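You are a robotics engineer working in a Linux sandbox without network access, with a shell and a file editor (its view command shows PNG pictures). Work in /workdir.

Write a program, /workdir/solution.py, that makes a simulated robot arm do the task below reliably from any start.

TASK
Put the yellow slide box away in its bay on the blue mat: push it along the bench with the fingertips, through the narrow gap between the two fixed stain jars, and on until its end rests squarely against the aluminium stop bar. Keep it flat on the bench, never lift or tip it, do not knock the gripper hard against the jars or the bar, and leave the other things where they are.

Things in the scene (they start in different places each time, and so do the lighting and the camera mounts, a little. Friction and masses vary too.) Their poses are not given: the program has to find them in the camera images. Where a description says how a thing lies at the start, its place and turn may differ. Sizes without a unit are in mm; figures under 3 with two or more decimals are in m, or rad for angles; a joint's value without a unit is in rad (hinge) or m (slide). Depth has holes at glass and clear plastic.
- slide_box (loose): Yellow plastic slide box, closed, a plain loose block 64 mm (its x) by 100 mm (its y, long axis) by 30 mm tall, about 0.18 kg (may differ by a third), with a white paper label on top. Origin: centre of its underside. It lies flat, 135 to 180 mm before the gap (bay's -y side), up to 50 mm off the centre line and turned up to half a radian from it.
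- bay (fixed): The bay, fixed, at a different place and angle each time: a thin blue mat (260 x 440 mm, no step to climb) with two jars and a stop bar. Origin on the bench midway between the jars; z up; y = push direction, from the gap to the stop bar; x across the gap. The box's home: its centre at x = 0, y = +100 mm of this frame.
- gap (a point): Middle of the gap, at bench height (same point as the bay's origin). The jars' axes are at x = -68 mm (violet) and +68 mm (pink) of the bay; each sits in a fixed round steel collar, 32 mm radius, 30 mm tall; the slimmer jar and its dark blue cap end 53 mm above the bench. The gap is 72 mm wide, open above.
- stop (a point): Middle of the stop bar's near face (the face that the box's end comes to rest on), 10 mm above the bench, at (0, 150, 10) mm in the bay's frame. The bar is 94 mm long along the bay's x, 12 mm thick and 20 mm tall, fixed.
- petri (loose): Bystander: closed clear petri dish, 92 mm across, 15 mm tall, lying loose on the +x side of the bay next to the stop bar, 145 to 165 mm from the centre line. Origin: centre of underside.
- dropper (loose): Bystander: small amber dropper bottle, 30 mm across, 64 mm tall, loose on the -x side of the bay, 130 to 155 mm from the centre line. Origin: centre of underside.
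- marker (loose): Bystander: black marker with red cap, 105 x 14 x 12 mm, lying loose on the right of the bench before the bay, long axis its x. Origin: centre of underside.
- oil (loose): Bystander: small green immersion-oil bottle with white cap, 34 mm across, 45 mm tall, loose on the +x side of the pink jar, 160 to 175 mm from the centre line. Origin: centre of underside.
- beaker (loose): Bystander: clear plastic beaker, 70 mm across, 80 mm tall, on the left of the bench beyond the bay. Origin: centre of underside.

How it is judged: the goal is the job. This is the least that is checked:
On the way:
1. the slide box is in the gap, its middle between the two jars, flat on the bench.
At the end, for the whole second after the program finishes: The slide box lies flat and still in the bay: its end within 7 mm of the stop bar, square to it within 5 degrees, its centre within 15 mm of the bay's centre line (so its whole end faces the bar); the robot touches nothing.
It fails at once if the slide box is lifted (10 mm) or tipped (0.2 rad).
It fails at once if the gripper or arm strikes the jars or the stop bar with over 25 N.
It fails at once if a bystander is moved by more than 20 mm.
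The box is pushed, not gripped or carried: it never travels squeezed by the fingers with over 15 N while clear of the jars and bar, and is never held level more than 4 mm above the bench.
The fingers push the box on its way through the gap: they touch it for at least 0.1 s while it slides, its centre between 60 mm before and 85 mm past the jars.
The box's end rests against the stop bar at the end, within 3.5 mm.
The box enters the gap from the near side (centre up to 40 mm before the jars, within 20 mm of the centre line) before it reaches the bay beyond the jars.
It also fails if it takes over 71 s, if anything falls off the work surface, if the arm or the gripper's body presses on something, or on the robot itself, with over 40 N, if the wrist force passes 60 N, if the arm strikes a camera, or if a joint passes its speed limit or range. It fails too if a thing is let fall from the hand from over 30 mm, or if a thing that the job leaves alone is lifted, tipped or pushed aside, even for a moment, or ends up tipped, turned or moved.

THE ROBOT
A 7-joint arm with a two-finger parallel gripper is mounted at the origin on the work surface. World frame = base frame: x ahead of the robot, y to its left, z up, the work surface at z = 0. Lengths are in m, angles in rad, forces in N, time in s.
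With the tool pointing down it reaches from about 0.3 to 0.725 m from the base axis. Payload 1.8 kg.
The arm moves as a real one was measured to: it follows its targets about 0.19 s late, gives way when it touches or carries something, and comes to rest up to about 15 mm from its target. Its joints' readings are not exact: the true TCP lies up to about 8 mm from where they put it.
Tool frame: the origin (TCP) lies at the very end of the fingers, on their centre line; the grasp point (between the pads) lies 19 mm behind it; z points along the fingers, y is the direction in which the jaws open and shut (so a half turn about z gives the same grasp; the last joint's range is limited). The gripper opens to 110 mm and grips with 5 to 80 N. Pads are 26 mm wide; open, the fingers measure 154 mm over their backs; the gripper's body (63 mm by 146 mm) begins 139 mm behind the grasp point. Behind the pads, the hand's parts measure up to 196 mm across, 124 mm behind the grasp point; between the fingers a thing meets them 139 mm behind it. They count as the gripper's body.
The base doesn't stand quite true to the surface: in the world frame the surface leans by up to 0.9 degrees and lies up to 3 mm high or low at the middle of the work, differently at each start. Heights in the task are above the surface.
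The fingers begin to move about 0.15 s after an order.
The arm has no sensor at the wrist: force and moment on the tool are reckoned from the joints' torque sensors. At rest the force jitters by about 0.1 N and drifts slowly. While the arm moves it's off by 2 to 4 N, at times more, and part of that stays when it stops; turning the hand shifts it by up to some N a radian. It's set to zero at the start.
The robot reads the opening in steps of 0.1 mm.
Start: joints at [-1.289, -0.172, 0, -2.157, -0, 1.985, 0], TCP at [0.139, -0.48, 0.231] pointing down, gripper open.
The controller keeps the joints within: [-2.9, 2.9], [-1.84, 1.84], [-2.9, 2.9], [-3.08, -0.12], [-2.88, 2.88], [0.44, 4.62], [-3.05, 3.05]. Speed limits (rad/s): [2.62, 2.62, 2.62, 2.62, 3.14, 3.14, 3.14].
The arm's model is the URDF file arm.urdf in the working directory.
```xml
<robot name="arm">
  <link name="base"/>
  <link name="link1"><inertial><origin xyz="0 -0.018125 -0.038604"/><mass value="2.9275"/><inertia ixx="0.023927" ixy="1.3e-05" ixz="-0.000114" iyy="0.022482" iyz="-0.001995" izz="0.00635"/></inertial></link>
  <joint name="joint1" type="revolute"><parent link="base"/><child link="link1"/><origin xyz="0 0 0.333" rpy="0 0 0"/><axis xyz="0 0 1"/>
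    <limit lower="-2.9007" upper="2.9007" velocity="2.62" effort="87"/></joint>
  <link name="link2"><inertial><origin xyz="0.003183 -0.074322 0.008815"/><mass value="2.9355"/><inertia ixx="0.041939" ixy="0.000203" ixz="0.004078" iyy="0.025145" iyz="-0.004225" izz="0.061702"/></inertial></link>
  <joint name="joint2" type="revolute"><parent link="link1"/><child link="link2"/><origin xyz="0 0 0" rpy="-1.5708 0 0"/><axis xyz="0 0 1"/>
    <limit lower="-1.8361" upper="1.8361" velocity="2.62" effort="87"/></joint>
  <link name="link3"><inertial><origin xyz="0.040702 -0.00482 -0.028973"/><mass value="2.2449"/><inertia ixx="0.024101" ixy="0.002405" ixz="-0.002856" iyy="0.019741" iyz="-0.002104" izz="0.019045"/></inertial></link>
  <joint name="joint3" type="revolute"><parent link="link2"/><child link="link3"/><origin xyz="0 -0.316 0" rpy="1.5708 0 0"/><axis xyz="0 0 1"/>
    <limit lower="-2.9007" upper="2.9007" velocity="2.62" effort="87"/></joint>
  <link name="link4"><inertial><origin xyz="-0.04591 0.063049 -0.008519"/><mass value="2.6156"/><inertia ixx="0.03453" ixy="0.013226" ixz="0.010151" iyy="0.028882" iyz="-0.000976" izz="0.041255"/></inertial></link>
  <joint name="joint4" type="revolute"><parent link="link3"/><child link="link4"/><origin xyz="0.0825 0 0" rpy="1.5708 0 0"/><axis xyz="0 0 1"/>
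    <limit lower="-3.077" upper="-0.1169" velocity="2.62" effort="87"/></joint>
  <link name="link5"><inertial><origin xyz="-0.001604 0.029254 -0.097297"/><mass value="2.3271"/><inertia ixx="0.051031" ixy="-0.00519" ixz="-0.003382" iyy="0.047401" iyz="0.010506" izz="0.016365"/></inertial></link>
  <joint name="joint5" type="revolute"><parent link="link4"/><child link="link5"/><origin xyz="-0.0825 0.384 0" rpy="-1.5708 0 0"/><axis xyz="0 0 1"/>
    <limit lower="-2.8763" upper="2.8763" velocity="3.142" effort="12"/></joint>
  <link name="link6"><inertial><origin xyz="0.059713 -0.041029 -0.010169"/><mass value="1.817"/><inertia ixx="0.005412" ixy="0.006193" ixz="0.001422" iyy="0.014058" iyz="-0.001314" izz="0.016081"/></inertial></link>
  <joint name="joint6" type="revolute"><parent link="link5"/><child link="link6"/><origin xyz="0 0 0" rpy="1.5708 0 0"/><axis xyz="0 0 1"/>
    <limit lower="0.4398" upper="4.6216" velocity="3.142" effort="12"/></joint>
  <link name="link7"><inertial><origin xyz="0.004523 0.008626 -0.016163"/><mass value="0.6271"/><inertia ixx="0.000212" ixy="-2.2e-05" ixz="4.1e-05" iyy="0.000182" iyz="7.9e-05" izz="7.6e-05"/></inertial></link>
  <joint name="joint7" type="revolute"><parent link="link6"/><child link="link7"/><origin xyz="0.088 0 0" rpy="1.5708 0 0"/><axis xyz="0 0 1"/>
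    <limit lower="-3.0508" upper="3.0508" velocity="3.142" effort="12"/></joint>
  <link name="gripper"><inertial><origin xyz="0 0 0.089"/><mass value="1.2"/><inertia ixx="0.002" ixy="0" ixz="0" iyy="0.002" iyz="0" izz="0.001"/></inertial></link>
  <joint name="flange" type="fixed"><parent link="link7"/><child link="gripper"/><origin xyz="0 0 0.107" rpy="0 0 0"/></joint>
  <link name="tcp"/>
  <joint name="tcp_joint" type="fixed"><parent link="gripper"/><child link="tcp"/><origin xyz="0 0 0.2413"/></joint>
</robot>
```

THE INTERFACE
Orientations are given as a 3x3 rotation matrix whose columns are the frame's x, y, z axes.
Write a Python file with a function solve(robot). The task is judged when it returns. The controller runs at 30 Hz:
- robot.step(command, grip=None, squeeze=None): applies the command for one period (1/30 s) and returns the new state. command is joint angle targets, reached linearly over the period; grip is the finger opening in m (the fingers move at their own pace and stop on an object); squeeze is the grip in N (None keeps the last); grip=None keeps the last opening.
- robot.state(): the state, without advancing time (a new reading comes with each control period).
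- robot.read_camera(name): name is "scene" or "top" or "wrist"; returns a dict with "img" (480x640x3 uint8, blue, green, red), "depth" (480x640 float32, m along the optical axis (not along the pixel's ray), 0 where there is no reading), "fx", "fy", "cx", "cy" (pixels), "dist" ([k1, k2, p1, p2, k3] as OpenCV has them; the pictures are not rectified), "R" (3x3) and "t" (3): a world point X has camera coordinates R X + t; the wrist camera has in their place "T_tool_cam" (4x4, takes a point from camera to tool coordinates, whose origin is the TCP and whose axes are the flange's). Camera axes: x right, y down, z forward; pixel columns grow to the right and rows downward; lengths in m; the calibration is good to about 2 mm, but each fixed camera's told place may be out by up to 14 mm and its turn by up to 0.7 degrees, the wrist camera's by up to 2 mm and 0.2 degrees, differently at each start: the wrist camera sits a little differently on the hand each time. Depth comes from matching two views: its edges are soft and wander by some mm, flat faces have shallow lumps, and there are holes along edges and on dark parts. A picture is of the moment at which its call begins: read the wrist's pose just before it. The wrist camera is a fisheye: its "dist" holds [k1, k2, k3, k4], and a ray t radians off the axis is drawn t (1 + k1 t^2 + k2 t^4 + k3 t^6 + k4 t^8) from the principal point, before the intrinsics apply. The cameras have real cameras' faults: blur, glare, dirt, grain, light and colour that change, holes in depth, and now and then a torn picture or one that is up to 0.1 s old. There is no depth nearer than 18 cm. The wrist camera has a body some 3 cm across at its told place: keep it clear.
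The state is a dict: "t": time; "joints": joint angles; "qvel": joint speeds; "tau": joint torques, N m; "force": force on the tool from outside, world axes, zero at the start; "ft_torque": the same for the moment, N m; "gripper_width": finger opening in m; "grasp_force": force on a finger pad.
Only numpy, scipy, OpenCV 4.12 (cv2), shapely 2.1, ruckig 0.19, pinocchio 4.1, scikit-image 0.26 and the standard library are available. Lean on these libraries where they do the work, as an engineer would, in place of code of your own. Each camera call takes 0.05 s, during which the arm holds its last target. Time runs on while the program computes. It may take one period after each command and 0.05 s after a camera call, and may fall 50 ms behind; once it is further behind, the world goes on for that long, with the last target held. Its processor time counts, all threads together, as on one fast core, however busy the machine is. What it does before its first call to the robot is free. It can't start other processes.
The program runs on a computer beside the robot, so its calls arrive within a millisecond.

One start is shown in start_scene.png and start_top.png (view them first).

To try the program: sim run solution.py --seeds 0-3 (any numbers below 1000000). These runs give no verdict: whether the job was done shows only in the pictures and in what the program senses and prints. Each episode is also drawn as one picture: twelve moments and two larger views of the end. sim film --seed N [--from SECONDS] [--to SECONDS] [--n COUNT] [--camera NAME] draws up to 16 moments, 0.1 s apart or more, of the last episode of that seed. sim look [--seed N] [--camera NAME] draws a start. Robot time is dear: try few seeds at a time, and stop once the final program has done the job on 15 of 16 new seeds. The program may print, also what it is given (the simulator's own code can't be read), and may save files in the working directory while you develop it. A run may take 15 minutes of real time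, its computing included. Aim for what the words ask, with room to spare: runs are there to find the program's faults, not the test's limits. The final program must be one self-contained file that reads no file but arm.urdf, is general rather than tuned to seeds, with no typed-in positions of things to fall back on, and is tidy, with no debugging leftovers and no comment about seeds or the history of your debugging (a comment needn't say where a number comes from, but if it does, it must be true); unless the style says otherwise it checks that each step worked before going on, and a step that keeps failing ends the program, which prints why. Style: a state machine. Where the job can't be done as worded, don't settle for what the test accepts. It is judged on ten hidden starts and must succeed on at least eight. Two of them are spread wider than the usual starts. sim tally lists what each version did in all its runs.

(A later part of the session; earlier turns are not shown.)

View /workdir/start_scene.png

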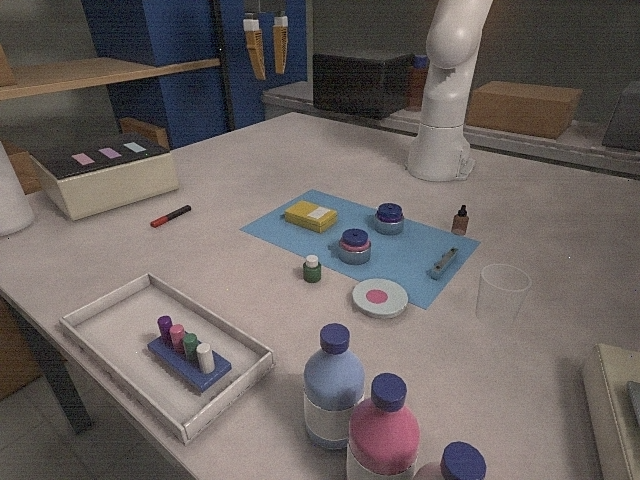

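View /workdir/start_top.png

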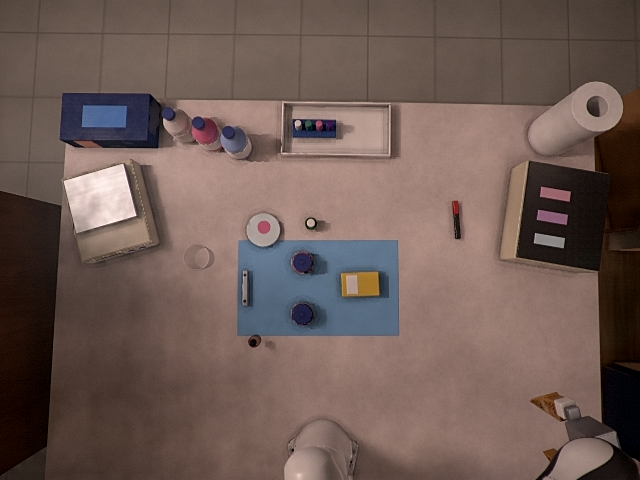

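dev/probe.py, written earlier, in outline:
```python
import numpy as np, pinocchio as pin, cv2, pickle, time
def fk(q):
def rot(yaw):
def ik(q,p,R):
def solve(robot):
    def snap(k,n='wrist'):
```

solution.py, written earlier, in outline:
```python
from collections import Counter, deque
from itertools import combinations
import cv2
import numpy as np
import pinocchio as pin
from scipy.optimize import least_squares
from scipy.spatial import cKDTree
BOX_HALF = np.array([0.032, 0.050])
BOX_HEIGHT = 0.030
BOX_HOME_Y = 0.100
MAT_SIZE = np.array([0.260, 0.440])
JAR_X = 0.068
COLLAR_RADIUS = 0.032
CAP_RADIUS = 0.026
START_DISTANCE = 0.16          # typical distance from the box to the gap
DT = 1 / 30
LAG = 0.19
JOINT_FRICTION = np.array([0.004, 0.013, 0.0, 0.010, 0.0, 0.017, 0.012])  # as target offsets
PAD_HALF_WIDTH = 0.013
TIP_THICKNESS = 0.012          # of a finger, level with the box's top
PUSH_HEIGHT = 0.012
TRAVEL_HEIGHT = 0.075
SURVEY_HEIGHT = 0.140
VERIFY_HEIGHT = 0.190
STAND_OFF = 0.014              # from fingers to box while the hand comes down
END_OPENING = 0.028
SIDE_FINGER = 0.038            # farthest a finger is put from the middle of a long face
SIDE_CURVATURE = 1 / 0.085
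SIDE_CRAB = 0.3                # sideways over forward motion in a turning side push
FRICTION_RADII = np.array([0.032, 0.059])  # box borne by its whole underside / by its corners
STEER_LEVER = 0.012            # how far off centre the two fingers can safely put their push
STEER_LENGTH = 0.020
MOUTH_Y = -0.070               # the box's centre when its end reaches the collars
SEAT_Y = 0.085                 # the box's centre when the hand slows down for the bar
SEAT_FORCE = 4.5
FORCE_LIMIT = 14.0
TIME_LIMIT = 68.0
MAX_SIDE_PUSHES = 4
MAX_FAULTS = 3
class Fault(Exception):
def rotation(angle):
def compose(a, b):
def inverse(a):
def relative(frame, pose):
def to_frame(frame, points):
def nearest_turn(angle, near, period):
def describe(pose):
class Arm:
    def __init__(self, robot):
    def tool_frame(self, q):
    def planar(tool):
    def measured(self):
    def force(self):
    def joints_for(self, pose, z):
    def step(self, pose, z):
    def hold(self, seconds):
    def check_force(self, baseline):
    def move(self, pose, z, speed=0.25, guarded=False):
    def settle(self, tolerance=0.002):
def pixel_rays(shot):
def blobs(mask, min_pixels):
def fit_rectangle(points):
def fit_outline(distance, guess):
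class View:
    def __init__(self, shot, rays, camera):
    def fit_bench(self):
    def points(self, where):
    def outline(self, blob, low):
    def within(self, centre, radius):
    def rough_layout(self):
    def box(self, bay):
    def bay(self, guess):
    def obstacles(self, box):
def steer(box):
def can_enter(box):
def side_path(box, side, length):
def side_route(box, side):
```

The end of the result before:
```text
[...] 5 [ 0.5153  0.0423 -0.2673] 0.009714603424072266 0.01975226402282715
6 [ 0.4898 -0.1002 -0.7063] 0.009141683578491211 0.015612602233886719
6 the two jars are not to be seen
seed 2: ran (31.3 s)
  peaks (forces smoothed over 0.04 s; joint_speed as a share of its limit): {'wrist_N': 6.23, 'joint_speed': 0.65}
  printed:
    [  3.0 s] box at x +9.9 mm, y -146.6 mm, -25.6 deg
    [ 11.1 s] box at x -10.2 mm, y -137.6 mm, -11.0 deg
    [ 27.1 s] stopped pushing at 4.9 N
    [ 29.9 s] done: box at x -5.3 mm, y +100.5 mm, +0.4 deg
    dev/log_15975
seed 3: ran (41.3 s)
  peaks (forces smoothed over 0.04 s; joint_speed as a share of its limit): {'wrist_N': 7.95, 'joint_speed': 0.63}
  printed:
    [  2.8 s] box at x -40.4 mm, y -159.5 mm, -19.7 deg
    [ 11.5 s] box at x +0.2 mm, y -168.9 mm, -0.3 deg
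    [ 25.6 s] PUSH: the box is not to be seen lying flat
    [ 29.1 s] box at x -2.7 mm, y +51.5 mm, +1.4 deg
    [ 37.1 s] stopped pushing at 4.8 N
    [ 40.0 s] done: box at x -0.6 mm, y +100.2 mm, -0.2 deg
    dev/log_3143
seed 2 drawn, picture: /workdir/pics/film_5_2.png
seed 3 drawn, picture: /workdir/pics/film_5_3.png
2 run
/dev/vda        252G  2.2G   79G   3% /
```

```bash
cd /workdir; cat > dev/an.py <<'E'
import pickle,sys,glob,numpy as np
sys.path[:0]=['.','dev']
from solution import *
from probe import fk
np.set_printoptions(precision=1,suppress=True,linewidth=180,floatmode='fixed')
U=np.array([1e3,1e3,57.3])
d='dev/log_'+sys.argv[1]
def shots(d):
    r=None
    for f in sorted(glob.glob(d+'/s*.pkl')):
        st,c,bay,h=pickle.load(open(f,'rb')); c['depth']=c['depth'].astype('f4')/1e4
        if 'R' in c: continue
        if r is None: r=pixel_rays(c)
        T=fk(st['joints']); yield f,st,c,bay,T,View(c,r,T@c['T_tool_cam'])
if __name__=='__main__':
  if 's' in sys.argv[2]:
    for f,st,c,bay,T,v in shots(d):
        hand=Arm.planar(T); s='%s %.1f h=%.1f '%(f[-8:-4],st['t'],(T[2,3]-v.bench@[T[0,3],T[1,3],1])*1e3)
        try: b=v.box(bay); s+='box %s held %s'%(relative(bay,b)*U,relative(hand,b)*U)
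        except Fault: s+='NOBOX'
        try: s+=' bay %s'%(relative(bay,v.bay(bay))*U)
        except Fault: pass
        print(s)
  if 'l' in sys.argv[2]:
    L=pickle.load(open(d+'/log.pkl','rb'))
    for l in L[::int(sys.argv[3])]:
        if l['bay'] is None: continue
        T=fk(l['joints']); m=Arm.planar(T)
        print('%.2f'%l['t'],relative(l['bay'],l['pose'])*U,relative(l['bay'],m)*U,'%.1f %.1f'%((l['z']-l['bench']@[*l['pose'][:2],1])*1e3,(T[2,3]-l['bench']@[*m[:2],1])*1e3),np.array(l['force']),'%.1f'%(l['gripper_width']*1e3))
E
python dev/an.py 15975 sl 6; python dev/an.py 3143 s
```

```text
s001 2.9 h=136.9 box [   3.7 -151.0  -24.6] held [70.2 65.4 65.4] bay [-9.0 -4.5  1.1]
s002 3.0 h=137.0 box [   3.6 -150.8  -24.3] held [70.1 65.3 65.7] bay [-9.2 -4.7  1.1]
s003 10.9 h=139.9 box [  -8.7 -137.1  -11.0] held [62.7 56.8 79.1] bay [ 1.9  0.5 -0.1]
s004 11.1 h=139.9 box [ -10.4 -137.4  -11.2] held [63.6 53.0 79.0] bay [-0.1  0.2 -0.1]
s005 16.0 h=14.3 box [ -13.9 -138.5  -10.7] held [-5.9 75.5  0.3]
s006 16.1 h=14.4 box [ -13.9 -138.4  -10.7] held [-5.9 75.7  0.4]
s007 16.9 h=13.4 box [  -9.9 -137.6  -10.8] held [ 1.0 63.9 -0.1]
s008 17.1 h=15.6 box [  -9.7 -137.3  -10.5] held [ 2.0 59.8 -1.8]
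s009 17.4 h=17.2 box [  -8.7 -132.4   -7.1] held [ 1.1 59.4 -0.5]
s010 17.6 h=14.7 box [  -7.0 -127.1   -5.1] held [ 0.0 59.6 -0.2]
s011 17.9 h=12.1 box [  -5.6 -121.7   -3.7] held [-0.4 59.4 -0.2]
s012 18.1 h=12.3 box [  -4.4 -115.8   -2.8] held [-0.5 59.5 -0.3]
s013 18.4 h=12.4 box [  -3.2 -110.6   -2.0] held [-0.5 59.5 -0.1]
s014 18.6 h=12.2 box [  -1.9 -106.2   -1.4] held [-0.5 59.5 -0.0]
s015 18.9 h=12.1 box [ -1.4 -99.8  -1.2] held [-0.5 59.5 -0.3]
s016 19.1 h=12.0 box [ -1.2 -94.0  -0.8] held [-0.5 59.3 -0.2]
s017 19.4 h=11.9 box [ -0.9 -88.9  -0.5] held [-0.5 59.4 -0.1]
s018 19.6 h=11.9 box [ -0.7 -82.8  -0.3] held [-0.5 59.3 -0.0]
s019 19.9 h=11.9 box [ -0.6 -77.2  -0.3] held [-0.6 59.4 -0.1]
s020 20.1 h=11.9 box [ -0.5 -71.7  -0.3] held [-0.5 59.4 -0.2]
s021 20.4 h=11.9 box [ -0.3 -65.9  -0.2] held [-0.5 59.4 -0.1]
s022 20.6 h=11.8 box [ -0.3 -60.5   0.0] held [-0.5 59.3  0.0]
s023 20.9 h=11.8 box [ -0.3 -54.9  -0.1] held [-0.6 59.3 -0.1]
s024 21.1 h=11.8 box [ -0.1 -49.1  -0.2] held [-0.5 59.5 -0.2]
s025 21.4 h=11.8 box [ -0.1 -43.6  -0.0] held [-0.4 59.4 -0.1]
s026 21.6 h=11.8 box [ -0.1 -37.4  -0.1] held [-0.5 59.4 -0.2]
s027 21.9 h=11.8 box [ -0.1 -29.2  -0.1] held [-0.5 59.3 -0.2]
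s028 22.1 h=11.8 box [ -0.1 -21.1   0.0] held [-0.5 59.4 -0.1]
s029 22.4 h=11.8 box [  0.1 -13.4  -0.1] held [-0.5 59.4 -0.2] bay [3.8 0.2 0.1]
s030 22.6 h=11.9 box [ 0.2 -5.0 -0.1] held [-0.5 59.5 -0.2] bay [4.1 0.4 0.1]
s031 22.9 h=11.9 box [ 0.5  2.8 -0.3] held [-0.3 59.4 -0.5] bay [4.3 0.5 0.1]
s032 23.1 h=11.8 box [ 0.6 10.8 -0.3] held [-0.0 59.5 -0.5] bay [ 4.5  1.0 -0.1]
s033 23.4 h=11.8 box [ 0.7 18.7  0.1] held [ 0.2 59.2 -0.1] bay [ 4.7  1.1 -0.0]
s034 23.6 h=11.8 box [ 0.9 26.7 -0.2] held [ 0.5 59.4 -0.4] bay [ 4.9  1.2 -0.0]
s035 23.9 h=11.8 box [ 0.9 34.8 -0.1] held [ 0.7 59.4 -0.5] bay [ 5.1  1.1 -0.1]
s036 24.1 h=11.9 box [ 1.1 42.6 -0.1] held [ 1.2 59.2 -0.4] bay [ 5.3  1.5 -0.2]
s037 24.4 h=11.8 box [ 1.2 50.7 -0.2] held [ 1.4 59.3 -0.6]
s038 24.6 h=11.8 box [ 0.8 58.6  0.1] held [ 1.6 59.2 -0.2]
s039 24.9 h=11.8 box [ 0.5 66.7  0.2] held [ 1.6 59.2 -0.2] bay [ 5.6  2.1 -0.3]
s040 25.1 h=11.8 box [ 0.5 74.6  0.4] held [ 1.6 59.3  0.0]
s041 25.3 h=11.8 box [ 0.5 80.7  0.2] held [ 1.6 59.2 -0.2]
s042 29.8 h=188.1 box [ 4.1 95.9 -0.2] held [  7.4 116.2  -0.6] bay [ 8.4 -4.9 -0.5]
s043 29.9 h=190.5 box [ 4.0 95.6  0.1] held [  5.1 115.3  -0.2] bay [ 8.6 -4.7 -0.4]
0.28 [-226.2 -611.5 -147.5] [-226.1 -612.1 -147.5] 230.2 230.4 [ 0.0 -0.1 -0.2] 110.5
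0.48 [-223.9 -604.0 -146.7] [-225.2 -611.2 -147.3] 228.9 230.1 [-0.4 -0.4  0.3] 77.8
0.68 [-216.6 -579.9 -144.1] [-221.2 -601.7 -146.0] 224.9 227.5 [-0.4 -1.3  0.3] 76.0
0.88 [-203.3 -536.2 -139.3] [-212.0 -574.0 -143.1] 217.4 222.5 [-1.3 -2.5  0.2] 76.0
1.08 [-184.5 -474.3 -132.6] [-197.0 -524.9 -137.9] 206.9 215.3 [-1.1 -3.1  1.5] 76.0
1.28 [-161.8 -399.4 -124.5] [-178.5 -458.1 -131.0] 194.2 204.3 [-0.5 -1.4  0.4] 76.0
1.48 [-137.5 -319.0 -115.9] [-157.1 -380.7 -122.7] 180.6 190.9 [-0.1 -1.9 -0.7] 76.0
1.68 [-113.9 -241.4 -107.5] [-137.4 -300.0 -114.0] 167.4 173.9 [-1.3 -1.1 -0.5] 76.0
1.88 [ -93.7 -174.5 -100.2] [-109.8 -226.0 -105.8] 156.0 165.5 [ 0.1 -0.8 -0.3] 76.0
2.08 [ -78.4 -124.3  -94.8] [ -91.6 -162.3  -99.0] 147.5 158.1 [-0.3 -0.4 -0.1] 76.0
2.28 [-69.2 -93.8 -91.5] [ -76.5 -117.3  -94.0] 142.3 147.2 [-0.9  0.5  0.6] 76.0
2.48 [-65.4 -81.5 -90.2] [-67.0 -91.3 -91.2] 140.3 138.2 [-0.0 -0.0 -1.0] 76.0
2.68 [-65.0 -80.0 -90.0] [-62.9 -81.4 -90.1] 140.0 137.9 [-0.9 -0.2 -0.5] 76.0
2.88 [-65.0 -80.0 -90.0] [-61.7 -80.8 -90.0] 140.0 139.0 [-0.4 -0.1 -0.7] 76.0
3.18 [-56.9 -74.7 -91.2] [-53.9 -74.9 -91.1] 137.8 137.3 [-0.1 -0.2 -0.8] 76.0
3.38 [-36.5 -91.2 -95.4] [-52.9 -77.0 -92.2] 127.1 137.6 [ 0.5  1.6 -0.2] 76.0
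3.58 [  11.5 -130.2 -105.1] [-34.8 -97.1 -97.4] 102.0 131.0 [-1.0  2.5  2.5] 76.0
3.78 [  52.9 -163.8 -113.5] [  13.6 -140.5 -106.7] 80.3 109.8 [-0.6  1.1  1.6] 76.0
3.98 [  63.1 -172.0 -115.6] [  54.1 -175.2 -114.0] 75.0 80.8 [ 0.7 -1.4  0.0] 76.0
4.18 [  63.1 -172.0 -115.6] [  68.1 -174.8 -115.9] 75.0 66.2 [ 0.3 -1.7  0.2] 76.0
4.38 [  63.1 -172.0 -115.6] [  70.8 -168.1 -115.8] 75.0 69.8 [ 1.1 -0.3  0.4] 76.0
4.58 [  63.1 -172.0 -115.6] [  70.6 -169.1 -115.9] 75.0 72.7 [1.9 0.5 0.8] 76.0
4.78 [  63.1 -172.0 -115.6] [  66.5 -170.9 -116.1] 75.0 73.6 [2.9 0.2 0.7] 76.0
4.98 [  63.1 -172.0 -115.6] [  64.4 -171.2 -116.1] 74.6 74.6 [3.1 0.0 0.7] 76.0
5.18 [  63.1 -172.0 -115.6] [  58.5 -171.5 -115.9] 66.9 70.5 [ 2.9 -0.2  1.8] 76.0
5.38 [  63.1 -172.0 -115.6] [  48.7 -172.2 -115.7] 48.8 62.7 [0.5 0.1 1.8] 76.0
5.58 [  63.1 -172.0 -115.6] [  56.2 -172.2 -115.7] 28.2 50.9 [-0.7  0.5  2.8] 76.0
5.78 [  63.1 -172.0 -115.6] [  59.8 -172.2 -115.6] 14.8 24.5 [ 0.3 -0.1  2.2] 76.0
5.98 [  63.1 -172.0 -115.6] [  60.0 -172.4 -115.6] 12.0 6.9 [-0.4  0.1  0.9] 76.0
6.18 [  63.1 -172.0 -115.6] [  62.8 -172.4 -115.6] 12.0 8.4 [-0.6  0.7  0.6] 76.0
6.38 [  63.1 -172.0 -115.6] [  64.4 -172.4 -115.6] 12.0 11.2 [-0.1 -0.0 -0.2] 76.0
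6.58 [  61.4 -171.2 -115.6] [  65.9 -172.0 -115.5] 12.0 13.6 [-0.4 -0.3 -1.4] 76.0
6.78 [  56.9 -169.1 -115.6] [  70.7 -167.8 -115.1] 12.0 23.1 [ 1.0 -0.6 -0.1] 76.0
6.98 [  50.8 -166.1 -115.6] [  59.6 -166.3 -114.9] 12.0 17.1 [1.7 0.0 0.9] 76.0
7.18 [  46.3 -157.7 -110.8] [  48.6 -165.2 -113.4] 12.0 9.4 [ 0.1 -1.2  0.8] 76.0
7.38 [  41.5 -150.0 -106.1] [  47.6 -155.8 -109.7] 12.0 12.5 [-0.0 -0.6 -0.5] 76.0
7.58 [  37.4 -144.4 -102.5] [  41.4 -146.5 -105.2] 12.0 14.8 [ 0.2 -0.5  0.3] 76.0
7.78 [  35.4 -141.8 -100.8] [  36.4 -143.5 -102.0] 12.0 12.9 [ 0.5 -0.3 -0.1] 76.0
7.98 [  35.4 -141.8 -100.7] [  35.0 -142.7 -100.7] 12.0 11.8 [ 0.6 -0.9 -0.1] 76.0
8.18 [  35.5 -141.8 -100.7] [  34.9 -141.8 -100.5] 12.1 11.8 [ 0.4 -0.9 -0.1] 76.0
8.38 [  39.8 -142.6 -100.7] [  34.4 -142.6 -100.6] 14.2 11.5 [0.8 0.0 0.2] 76.0
8.58 [  43.2 -143.2 -100.7] [  34.1 -145.5 -100.8] 16.0 11.2 [ 0.0  0.4 -0.9] 76.0
8.78 [  43.2 -143.3 -100.7] [  41.8 -145.1 -100.9] 21.4 16.9 [-1.0 -0.3 -2.2] 76.0
8.98 [  43.2 -143.3 -100.7] [  52.2 -144.4 -100.9] 48.1 30.9 [ 1.6  0.1 -1.9] 76.0
9.18 [  43.2 -143.3 -100.7] [  46.5 -144.7 -100.9] 72.0 51.4 [ 0.4 -0.8 -2.2] 76.0
9.38 [  42.6 -142.8 -100.7] [  44.0 -143.7 -100.8] 75.4 77.4 [-0.4  0.2 -0.1] 76.0
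9.58 [  18.9 -127.0  -98.3] [  33.5 -139.2 -100.1] 90.1 79.4 [ 0.7 -1.8  0.8] 76.0
9.78 [-30.0 -94.5 -93.3] [  10.9 -119.8  -97.2] 120.3 81.0 [ 1.2 -1.7 -2.4] 76.0
9.98 [-59.8 -74.6 -90.2] [-34.1 -85.8 -92.5] 138.8 115.3 [ 1.2 -0.1 -0.8] 76.0
10.18 [-61.7 -73.3 -90.0] [-67.8 -71.1 -90.2] 140.0 140.3 [ 0.2  1.0 -0.5] 76.0
10.38 [-61.7 -73.3 -90.0] [-74.4 -75.2 -90.5] 140.0 142.6 [ 1.0  0.4 -0.6] 76.0
10.58 [-61.7 -73.3 -90.0] [-74.3 -76.4 -90.5] 140.0 139.5 [ 0.2 -0.2 -0.5] 76.0
10.78 [-61.7 -73.3 -90.0] [-69.9 -75.3 -90.3] 140.0 139.6 [-0.4 -0.0 -0.9] 76.0
11.03 [-61.7 -73.3 -90.0] [-63.7 -73.8 -90.1] 140.0 140.2 [-0.5 -0.9 -0.9] 76.0
11.28 [-62.2 -74.6 -89.5] [-63.6 -74.1 -89.7] 139.5 139.3 [-0.6 -0.3 -0.3] 74.4
11.48 [-59.8 -83.8 -84.2] [-56.4 -76.6 -87.8] 135.2 136.8 [-0.2  0.0  0.7] 30.0
11.68 [ -53.8 -106.1  -71.6] [-55.7 -88.6 -81.3] 124.8 128.1 [ 0.3  1.4 -0.3] 28.0
11.88 [ -45.2 -137.8  -53.7] [ -48.8 -112.3  -68.2] 110.1 121.9 [0.5 2.1 0.7] 28.0
12.08 [ -36.3 -171.0  -34.9] [ -37.8 -146.9  -50.3] 94.6 111.7 [ 0.5  1.2 -0.3] 28.0
12.28 [ -29.2 -197.1  -20.1] [ -32.2 -179.7  -32.1] 82.5 95.2 [-0.3  1.2  0.7] 28.0
12.48 [ -25.6 -210.7  -12.4] [ -29.2 -201.4  -18.4] 76.2 78.8 [-1.2  0.9 -0.5] 28.0
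12.68 [ -24.9 -213.2  -11.0] [ -23.5 -211.4  -11.7] 75.0 74.0 [-1.7  0.6  0.1] 28.0
12.88 [ -24.9 -213.2  -11.0] [ -21.8 -212.4  -10.2] 75.0 74.9 [-2.0  0.8 -0.2] 28.0
13.08 [ -24.9 -213.2  -11.0] [ -21.8 -212.2  -10.2] 75.0 74.9 [-1.9  0.6 -0.0] 28.0
13.28 [ -24.9 -213.2  -11.0] [ -21.8 -213.0  -10.3] 75.0 74.9 [-2.0  0.8  0.1] 28.0
13.48 [ -24.9 -213.2  -11.0] [ -22.2 -213.5  -10.3] 75.0 74.6 [-1.8  0.5  0.2] 28.0
13.68 [ -24.9 -213.2  -11.0] [ -25.8 -213.2  -10.6] 70.7 72.1 [0.4 0.1 1.3] 28.0
13.88 [ -24.9 -213.2  -11.0] [ -35.1 -212.5  -10.8] 55.7 63.7 [-0.2  0.2  0.2] 28.0
14.08 [ -24.9 -213.2  -11.0] [ -29.7 -212.9  -10.9] 34.7 55.6 [-1.3  0.8  1.1] 28.0
14.28 [ -24.9 -213.2  -11.0] [ -26.5 -213.1  -10.9] 18.0 33.7 [-0.8  0.9  0.5] 28.0
14.48 [ -24.9 -213.2  -11.0] [ -27.7 -213.0  -11.0] 12.1 11.0 [-0.4  0.8 -0.0] 28.0
14.68 [ -24.9 -213.2  -11.0] [ -26.4 -213.0  -11.0] 12.0 6.9 [-0.9  1.3  0.2] 28.0
14.88 [ -24.9 -213.2  -11.0] [ -23.8 -213.2  -11.0] 12.0 9.7 [-1.4  1.3 -0.9] 28.0
15.08 [ -24.9 -213.2  -11.0] [ -22.6 -213.3  -11.0] 12.0 11.4 [-1.6  1.7 -1.1] 28.0
15.28 [ -24.9 -213.2  -11.0] [ -22.6 -213.3  -11.0] 12.0 11.4 [-1.7  1.7 -1.1] 28.0
15.48 [ -24.9 -213.2  -11.0] [ -22.6 -213.6  -11.0] 12.0 11.4 [-1.5  1.8 -0.8] 28.0
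15.68 [ -24.9 -213.2  -11.0] [ -22.6 -213.7  -11.0] 12.0 11.4 [-1.5  1.9 -0.8] 28.0
15.88 [ -24.9 -213.2  -11.0] [ -22.6 -213.8  -11.0] 12.0 11.5 [-1.5  2.0 -0.8] 28.0
16.13 [ -24.9 -213.2  -11.0] [ -22.7 -213.8  -11.0] 12.0 11.7 [-1.5  1.9 -0.7] 28.0
16.38 [ -21.9 -210.2  -11.2] [ -20.3 -212.5  -11.4] 14.2 14.6 [-1.2  1.0 -0.6] 28.0
16.58 [ -22.7 -203.6  -11.0] [ -21.3 -206.1  -11.7] 12.3 13.9 [-0.9  0.7  0.1] 28.0
16.78 [ -21.2 -200.8  -10.2] [ -23.1 -201.2  -11.2] 12.0 12.7 [-1.4 -0.1 -0.8] 28.0
17.03 [ -16.6 -195.9   -8.0] [ -22.1 -197.8   -9.5] 12.0 14.8 [-1.5 -0.4 -1.4] 28.0
17.28 [ -12.9 -190.7   -6.2] [ -18.1 -193.2   -7.3] 12.0 17.0 [-2.3 -0.2 -1.4] 28.0
17.53 [ -10.1 -185.4   -4.6] [ -13.6 -188.3   -5.5] 12.0 16.2 [-2.2 -0.2 -0.7] 28.0
17.78 [  -7.6 -180.0   -3.3] [ -10.1 -183.1   -4.0] 12.0 12.7 [-2.4 -0.3 -0.1] 28.0
18.03 [  -5.8 -174.5   -2.4] [  -7.2 -177.4   -2.9] 12.0 12.3 [-1.9 -0.8 -0.7] 28.0
18.28 [  -4.2 -169.0   -1.7] [  -5.4 -171.9   -2.1] 12.0 12.4 [-1.7 -0.1  0.4] 28.0
18.53 [  -3.0 -163.4   -1.2] [  -3.4 -167.4   -1.5] 12.0 12.4 [-2.3 -0.1  0.4] 28.0
18.78 [  -2.1 -157.8   -0.9] [  -2.1 -161.9   -1.0] 12.0 12.3 [-2.0  0.0  0.5] 28.0
19.03 [  -1.5 -152.2   -0.6] [  -1.5 -155.3   -0.7] 12.0 12.1 [-2.1  0.3  0.3] 28.0
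19.28 [  -0.9 -146.6   -0.4] [  -1.1 -150.2   -0.5] 12.0 12.0 [-2.0  0.3  0.3] 28.0
19.53 [  -0.5 -141.0   -0.3] [  -0.6 -144.4   -0.3] 12.0 12.0 [-1.8  0.2 -0.1] 28.0
19.78 [  -0.3 -135.4   -0.2] [  -0.3 -138.6   -0.2] 12.0 12.0 [-1.8 -0.1  0.1] 28.0
20.03 [  -0.0 -129.8   -0.1] [  -0.1 -133.3   -0.2] 12.0 12.0 [-1.8 -0.0 -0.5] 28.0
20.28 [   0.1 -124.2   -0.1] [   0.1 -127.4   -0.1] 12.0 12.0 [-2.2 -0.3 -0.9] 28.0
20.53 [   0.3 -118.6   -0.0] [   0.2 -121.9   -0.0] 12.0 11.9 [-1.8 -0.7 -1.0] 28.0
20.78 [   0.4 -113.0    0.0] [   0.3 -116.3    0.0] 12.0 11.9 [-1.9 -0.7 -1.0] 28.0
21.03 [   0.4 -107.4    0.0] [   0.4 -110.6    0.0] 12.0 11.9 [-1.7 -0.1 -0.9] 28.0
21.28 [   0.5 -101.8    0.0] [   0.4 -105.1    0.0] 12.0 11.9 [-2.0 -0.1 -0.8] 28.0
21.53 [  0.5 -95.0   0.1] [  0.5 -99.3   0.1] 12.0 11.9 [-1.7 -0.2 -0.6] 28.0
21.78 [  0.6 -87.0   0.1] [  0.5 -91.7   0.1] 12.0 11.9 [-1.7 -0.6 -0.3] 28.0
22.03 [  0.6 -79.0   0.1] [  0.5 -83.3   0.1] 12.0 11.9 [-1.4 -1.6 -0.5] 28.0
22.28 [  0.6 -71.0   0.1] [  0.7 -75.7   0.1] 12.0 11.9 [-1.1 -0.9  0.1] 28.0
22.53 [  0.7 -63.0   0.1] [  0.8 -67.6   0.1] 12.0 11.9 [-1.4 -1.8 -0.5] 28.0
22.78 [  0.7 -55.0   0.2] [  0.8 -59.5   0.1] 12.0 12.0 [-1.7 -1.9 -0.2] 28.0
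23.03 [  0.7 -47.0   0.2] [  0.9 -51.7   0.2] 12.0 11.9 [-1.4 -1.5  0.3] 28.0
23.28 [  0.7 -39.0   0.3] [  0.7 -43.6   0.2] 12.0 11.9 [-1.9 -1.2  0.7] 28.0
23.53 [  0.6 -31.0   0.3] [  0.7 -35.6   0.3] 12.0 11.9 [-2.1 -1.5  0.8] 28.0
23.78 [  0.5 -23.0   0.3] [  0.6 -27.6   0.3] 12.0 11.9 [-2.6 -1.5  0.8] 28.0
24.03 [  0.3 -15.0   0.3] [  0.4 -19.6   0.3] 12.0 12.0 [-2.0 -0.9  1.0] 28.0
24.28 [ 0.2 -7.0  0.4] [  0.2 -11.6   0.3] 12.0 12.0 [-1.3 -1.1  1.0] 28.0
24.53 [-0.1  1.0  0.4] [-0.1 -3.6  0.4] 12.0 11.9 [-1.5 -1.2  1.1] 28.0
24.78 [-0.3  9.0  0.4] [-0.6  4.5  0.4] 12.0 11.9 [-1.8 -1.5  1.2] 28.0
25.03 [-0.6 17.0  0.4] [-0.6 12.3  0.4] 12.0 11.9 [-1.4 -1.8  0.8] 28.0
25.28 [-0.8 25.0  0.3] [-0.7 20.4  0.3] 12.0 11.9 [-1.4 -1.3 -0.3] 28.0
25.53 [-0.9 29.2  0.3] [-1.0 27.4  0.3] 12.0 11.9 [-1.9 -1.3  0.3] 28.0
25.73 [-0.9 31.6  0.3] [-0.8 29.8  0.3] 12.0 11.9 [-2.0 -1.4  0.1] 28.0
25.93 [-0.9 34.0  0.3] [-0.7 31.5  0.3] 12.0 11.9 [-1.6 -1.6  0.2] 28.0
26.13 [-0.9 36.4  0.3] [-0.8 34.3  0.3] 12.0 11.9 [-1.2 -1.7  0.2] 28.0
26.33 [-0.9 38.8  0.3] [-0.9 37.1  0.3] 12.0 12.0 [-1.8 -1.8 -0.1] 28.0
26.53 [-0.9 41.2  0.3] [-0.9 39.0  0.3] 12.0 12.0 [-1.9 -2.2 -0.2] 28.0
26.73 [-0.9 43.6  0.3] [-0.8 41.5  0.3] 12.0 12.0 [-2.1 -2.9 -0.2] 28.0
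26.93 [-0.9 46.0  0.3] [-1.1 42.1  0.2] 12.0 12.0 [-2.4 -4.9  0.3] 28.0
27.13 [-0.9 48.4  0.3] [-1.1 42.2  0.1] 12.0 12.0 [-3.0 -7.3  1.0] 28.0
27.33 [-0.9 43.4  0.3] [-1.0 42.3  0.1] 12.0 12.1 [-4.0 -8.1  0.1] 28.0
27.53 [-0.8 33.4  0.3] [-0.9 42.1  0.1] 12.1 12.2 [-4.3 -5.8 -0.5] 28.0
27.73 [-0.8 32.4  0.3] [ 1.8 41.6  0.4] 13.4 13.0 [-1.8 -0.4 -0.1] 28.0
27.93 [-0.8 32.4  0.3] [ 6.1 38.7  0.4] 33.0 18.2 [-2.1  0.2 -1.8] 28.0
28.13 [-0.8 32.4  0.3] [ 5.5 35.2  0.3] 63.2 39.2 [-0.0  0.7 -1.8] 28.0
28.33 [-0.8 32.4  0.3] [ 0.2 32.9  0.3] 74.9 70.4 [-1.4  0.7 -0.6] 28.0
28.53 [-0.8 27.7  0.3] [-1.4 32.3  0.3] 85.5 84.3 [-0.5  0.2 -0.5] 28.0
28.73 [-0.4  3.9  0.1] [-2.6 25.1  0.4] 137.6 90.6 [-0.1  1.8 -3.3] 28.0
28.93 [ -0.0 -17.3   0.0] [4.2 0.6 0.1] 184.2 139.3 [-0.2  1.7 -2.1] 28.0
29.13 [  0.0 -20.0   0.0] [  0.3 -23.6  -0.2] 190.0 195.1 [-1.4 -1.5  0.8] 28.0
29.33 [  0.0 -20.0   0.0] [ -4.3 -23.4   0.1] 190.0 203.3 [-1.5 -0.4  0.8] 28.0
29.53 [  0.0 -20.0   0.0] [ -7.5 -22.0   0.4] 190.0 190.9 [-2.1 -0.1  1.4] 28.0
29.73 [  0.0 -20.0   0.0] [ -4.3 -20.9   0.4] 190.0 186.0 [-2.5 -0.1  0.6] 28.0
s001 2.6 h=138.3 box [ -38.1 -136.8  -18.3] held [54.7 24.1 71.5] bay [-1.8 23.6  1.4]
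s002 2.8 h=138.8 box [ -38.3 -136.7  -18.2] held [54.6 23.8 71.7] bay [-1.9 23.8  1.5]
s003 11.3 h=142.6 box [   0.5 -168.7   -0.4] held [88.0 81.7 90.0] bay [ 0.5  0.3 -0.1]
s004 11.5 h=141.6 box [   0.3 -168.6   -0.4] held [87.8 80.4 89.9] bay [ 0.4  0.1 -0.1]
s005 16.0 h=14.5 box [  -2.5 -169.4    0.0] held [-4.4 77.3  0.3]
s006 16.1 h=14.3 box [  -2.6 -169.4    0.4] held [-4.1 77.1  0.7]
s007 16.9 h=16.5 box [   0.4 -169.1   -0.2] held [ 2.5 61.9  0.5]
s008 17.1 h=14.8 box [   0.6 -166.7   -0.3] held [ 3.8 61.0  0.1]
s009 17.4 h=14.7 box [   2.9 -161.6   -0.1] held [ 2.8 60.8  0.0]
s010 17.6 h=12.0 box [   3.0 -156.0   -0.4] held [ 3.2 61.1 -0.1]
s011 17.9 h=10.1 box [   2.8 -151.3   -0.2] held [ 3.5 61.1  0.0]
s012 18.1 h=10.0 box [   2.8 -145.0   -0.3] held [ 3.6 61.0 -0.2]
s013 18.4 h=11.2 box [   1.9 -139.4   -0.2] held [ 4.0 60.8 -0.2]
s014 18.6 h=11.7 box [   1.5 -133.9   -0.2] held [ 4.0 61.1 -0.1]
s015 18.9 h=11.7 box [   1.4 -128.1   -0.1] held [ 4.0 61.1 -0.0]
s016 19.1 h=11.7 box [   0.9 -122.6   -0.0] held [ 4.0 61.0 -0.0]
s017 19.4 h=11.7 box [   0.6 -117.0    0.0] held [ 4.0 61.0 -0.0]
s018 19.6 h=11.7 box [   0.4 -111.1    0.0] held [ 4.0 61.2 -0.0]
s019 19.9 h=11.7 box [   0.3 -105.6    0.1] held [ 4.0 61.1  0.1]
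s020 20.1 h=11.8 box [   0.2 -100.2    0.1] held [ 4.0 61.0  0.0]
s021 20.4 h=11.8 box [  0.1 -94.5  -0.1] held [ 4.0 61.1 -0.1]
s022 20.6 h=11.9 box [  0.1 -88.9   0.0] held [ 4.0 61.1  0.0]
s023 20.9 h=11.8 box [  0.1 -83.5  -0.2] held [ 4.0 61.0 -0.2]
s024 21.1 h=11.9 box [  0.0 -77.7   0.0] held [ 4.0 61.1  0.0]
s025 21.4 h=11.9 box [ -0.0 -72.3   0.2] held [ 4.0 60.9  0.1]
s026 21.6 h=11.9 box [ -0.0 -66.6  -0.0] held [ 4.0 61.1 -0.0]
s027 21.9 h=11.9 box [ -0.1 -61.0  -0.1] held [ 4.0 61.1 -0.1]
s028 22.1 h=11.9 box [ -0.0 -55.4   0.1] held [ 4.0 61.0  0.1]
s029 22.4 h=11.9 box [  0.4 -49.8  -0.3] held [ 4.3 61.0 -0.3]
s030 22.6 h=11.9 box [  0.5 -43.9  -0.2] held [ 4.4 61.3 -0.2]
s031 22.9 h=11.9 box [  0.5 -38.2  -0.3] held [ 4.6 61.1 -0.3]
s032 23.1 h=11.9 box [  0.5 -30.1  -0.4] held [ 4.6 61.2 -0.5]
s033 23.4 h=11.9 box [  0.8 -21.8  -0.9] held [ 5.1 61.2 -1.1]
s034 23.6 h=11.9 box [  1.1 -14.1  -1.5] held [ 5.5 61.3 -1.8]
s035 23.9 h=11.9 box [ 1.5 -5.7 -1.9] held [ 6.0 61.5 -2.4]
s036 24.1 h=11.9 box [ 2.0  2.5 -2.8] held [ 6.7 61.8 -3.5] bay [ 6.1  2.4 -0.4]
s037 24.4 h=12.0 NOBOX bay [ 6.0  4.8 -0.5]
s038 24.6 h=11.8 NOBOX bay [ 6.5  3.2 -0.4]
s039 24.9 h=11.8 NOBOX bay [ 6.8  3.4 -0.2]
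s040 25.1 h=11.7 NOBOX bay [ 7.0  3.4 -0.3]
s041 25.4 h=11.6 NOBOX bay [ 7.2  3.6 -0.4]
s042 25.6 h=12.2 NOBOX
s043 29.0 h=139.3 box [ 2.1 52.1  0.3] held [-136.7   66.3   90.9] bay [ 4.3  0.6 -0.6]
s044 29.1 h=139.3 box [ 1.9 52.2  0.8] held [-136.8   66.0   91.4] bay [ 4.4  0.6 -0.6]
s045 33.5 h=10.6 box [-0.6 54.4  1.8] held [ 0.3 80.0  0.4] bay [2.6 2.7 0.3]
s046 33.6 h=10.4 box [-0.5 54.5  1.8] held [ 0.8 80.1  0.4] bay [2.7 2.7 0.3]
s047 34.4 h=14.0 box [-2.2 51.7  1.4] held [ 1.8 63.6  0.3] bay [ 0.7 -0.1 -0.2]
s048 34.6 h=14.4 box [-1.4 54.5  0.8] held [ 1.4 60.9  0.1] bay [ 0.8  0.3 -0.2]
s049 34.9 h=14.7 box [-0.6 63.3  0.4] held [ 1.5 60.9  0.0] bay [ 1.1  0.5 -0.0]
s050 35.1 h=14.0 box [-1.2 72.1  0.1] held [ 1.6 61.1 -0.1] bay [ 1.2  0.8 -0.4]
s051 35.4 h=12.7 box [-1.0 78.8 -0.1] held [ 1.6 60.9 -0.2]
s052 39.8 h=188.1 box [ 1.0 92.9 -0.9] held [  4.9 112.1  -1.3] bay [ 0.6 -7.4 -0.5]
s053 40.0 h=189.9 box [ 0.8 92.8 -0.5] held [  2.7 112.7  -0.8] bay [ 0.7 -7.3 -0.4]
```

```bash
cd /workdir; cat > dev/j.py <<'E'
import pickle,numpy as np,cv2,sys
L=pickle.load(open('dev/log_%s/log.pkl'%sys.argv[1],'rb'))
sys.path[:0]=['.']
from solution import *
class R:
    def state(s): return L[0]
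a=Arm(R()); qr=[]
for l in L: a.q=a.joints_for(l['pose'],l['z']); qr.append(a.q)
qr=np.array(qr)
t=np.array([l['t'] for l in L]);c=np.array([l['cmd'] for l in L]);q=np.array([l['joints'] for l in L]);v=np.gradient(q,t,axis=0)
ims=[]
for j in (0,1,3,5):
    im=np.full((300,1600,3),255,'u1'); cv2.line(im,(0,150),(1600,150),(200,200,200))
    def pl(y,col): cv2.polylines(im,[np.c_[t*1600/t[-1],150-np.clip(y*3000,-150,150)].astype('i4')],False,col)
    pl(c[:,j]-q[:,j]-.19*v[:,j],(255,0,0)); pl(v[:,j]*.2,(0,160,0)); pl(np.interp(t-.19,t,qr[:,j])-q[:,j],(0,0,255)); pl(c[:,j]-qr[:,j],(0,0,0)); ims.append(im)
cv2.imwrite('dev/a.png',np.vstack(ims))
E
python dev/j.py 15975; cat > dev/m.py <<'E'
import sys; sys.argv=['','3143']; sys.path[:0]=['dev']
from an import *
o=[]
for f,st,c,bay,T,v in shots(d):
    if f[-7:-4] in('024','036','039'):
        m=(v.height>.024)&(v.height<.036)&(v.blueness<.05)
        for x in (-JAR_X,JAR_X): m&=~v.within(compose(bay,[x,0,0]),.037)
        im=c['img'].copy(); h=cv2.applyColorMap(np.clip(v.height*4500,0,255).astype('u1'),cv2.COLORMAP_JET); h[m]=255
        o.append(np.hstack([im,h])[:330])
cv2.imwrite('dev/b.png',np.vstack(o))
E
python dev/m.py
```

View /workdir/dev/a.png

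View /workdir/dev/b.png

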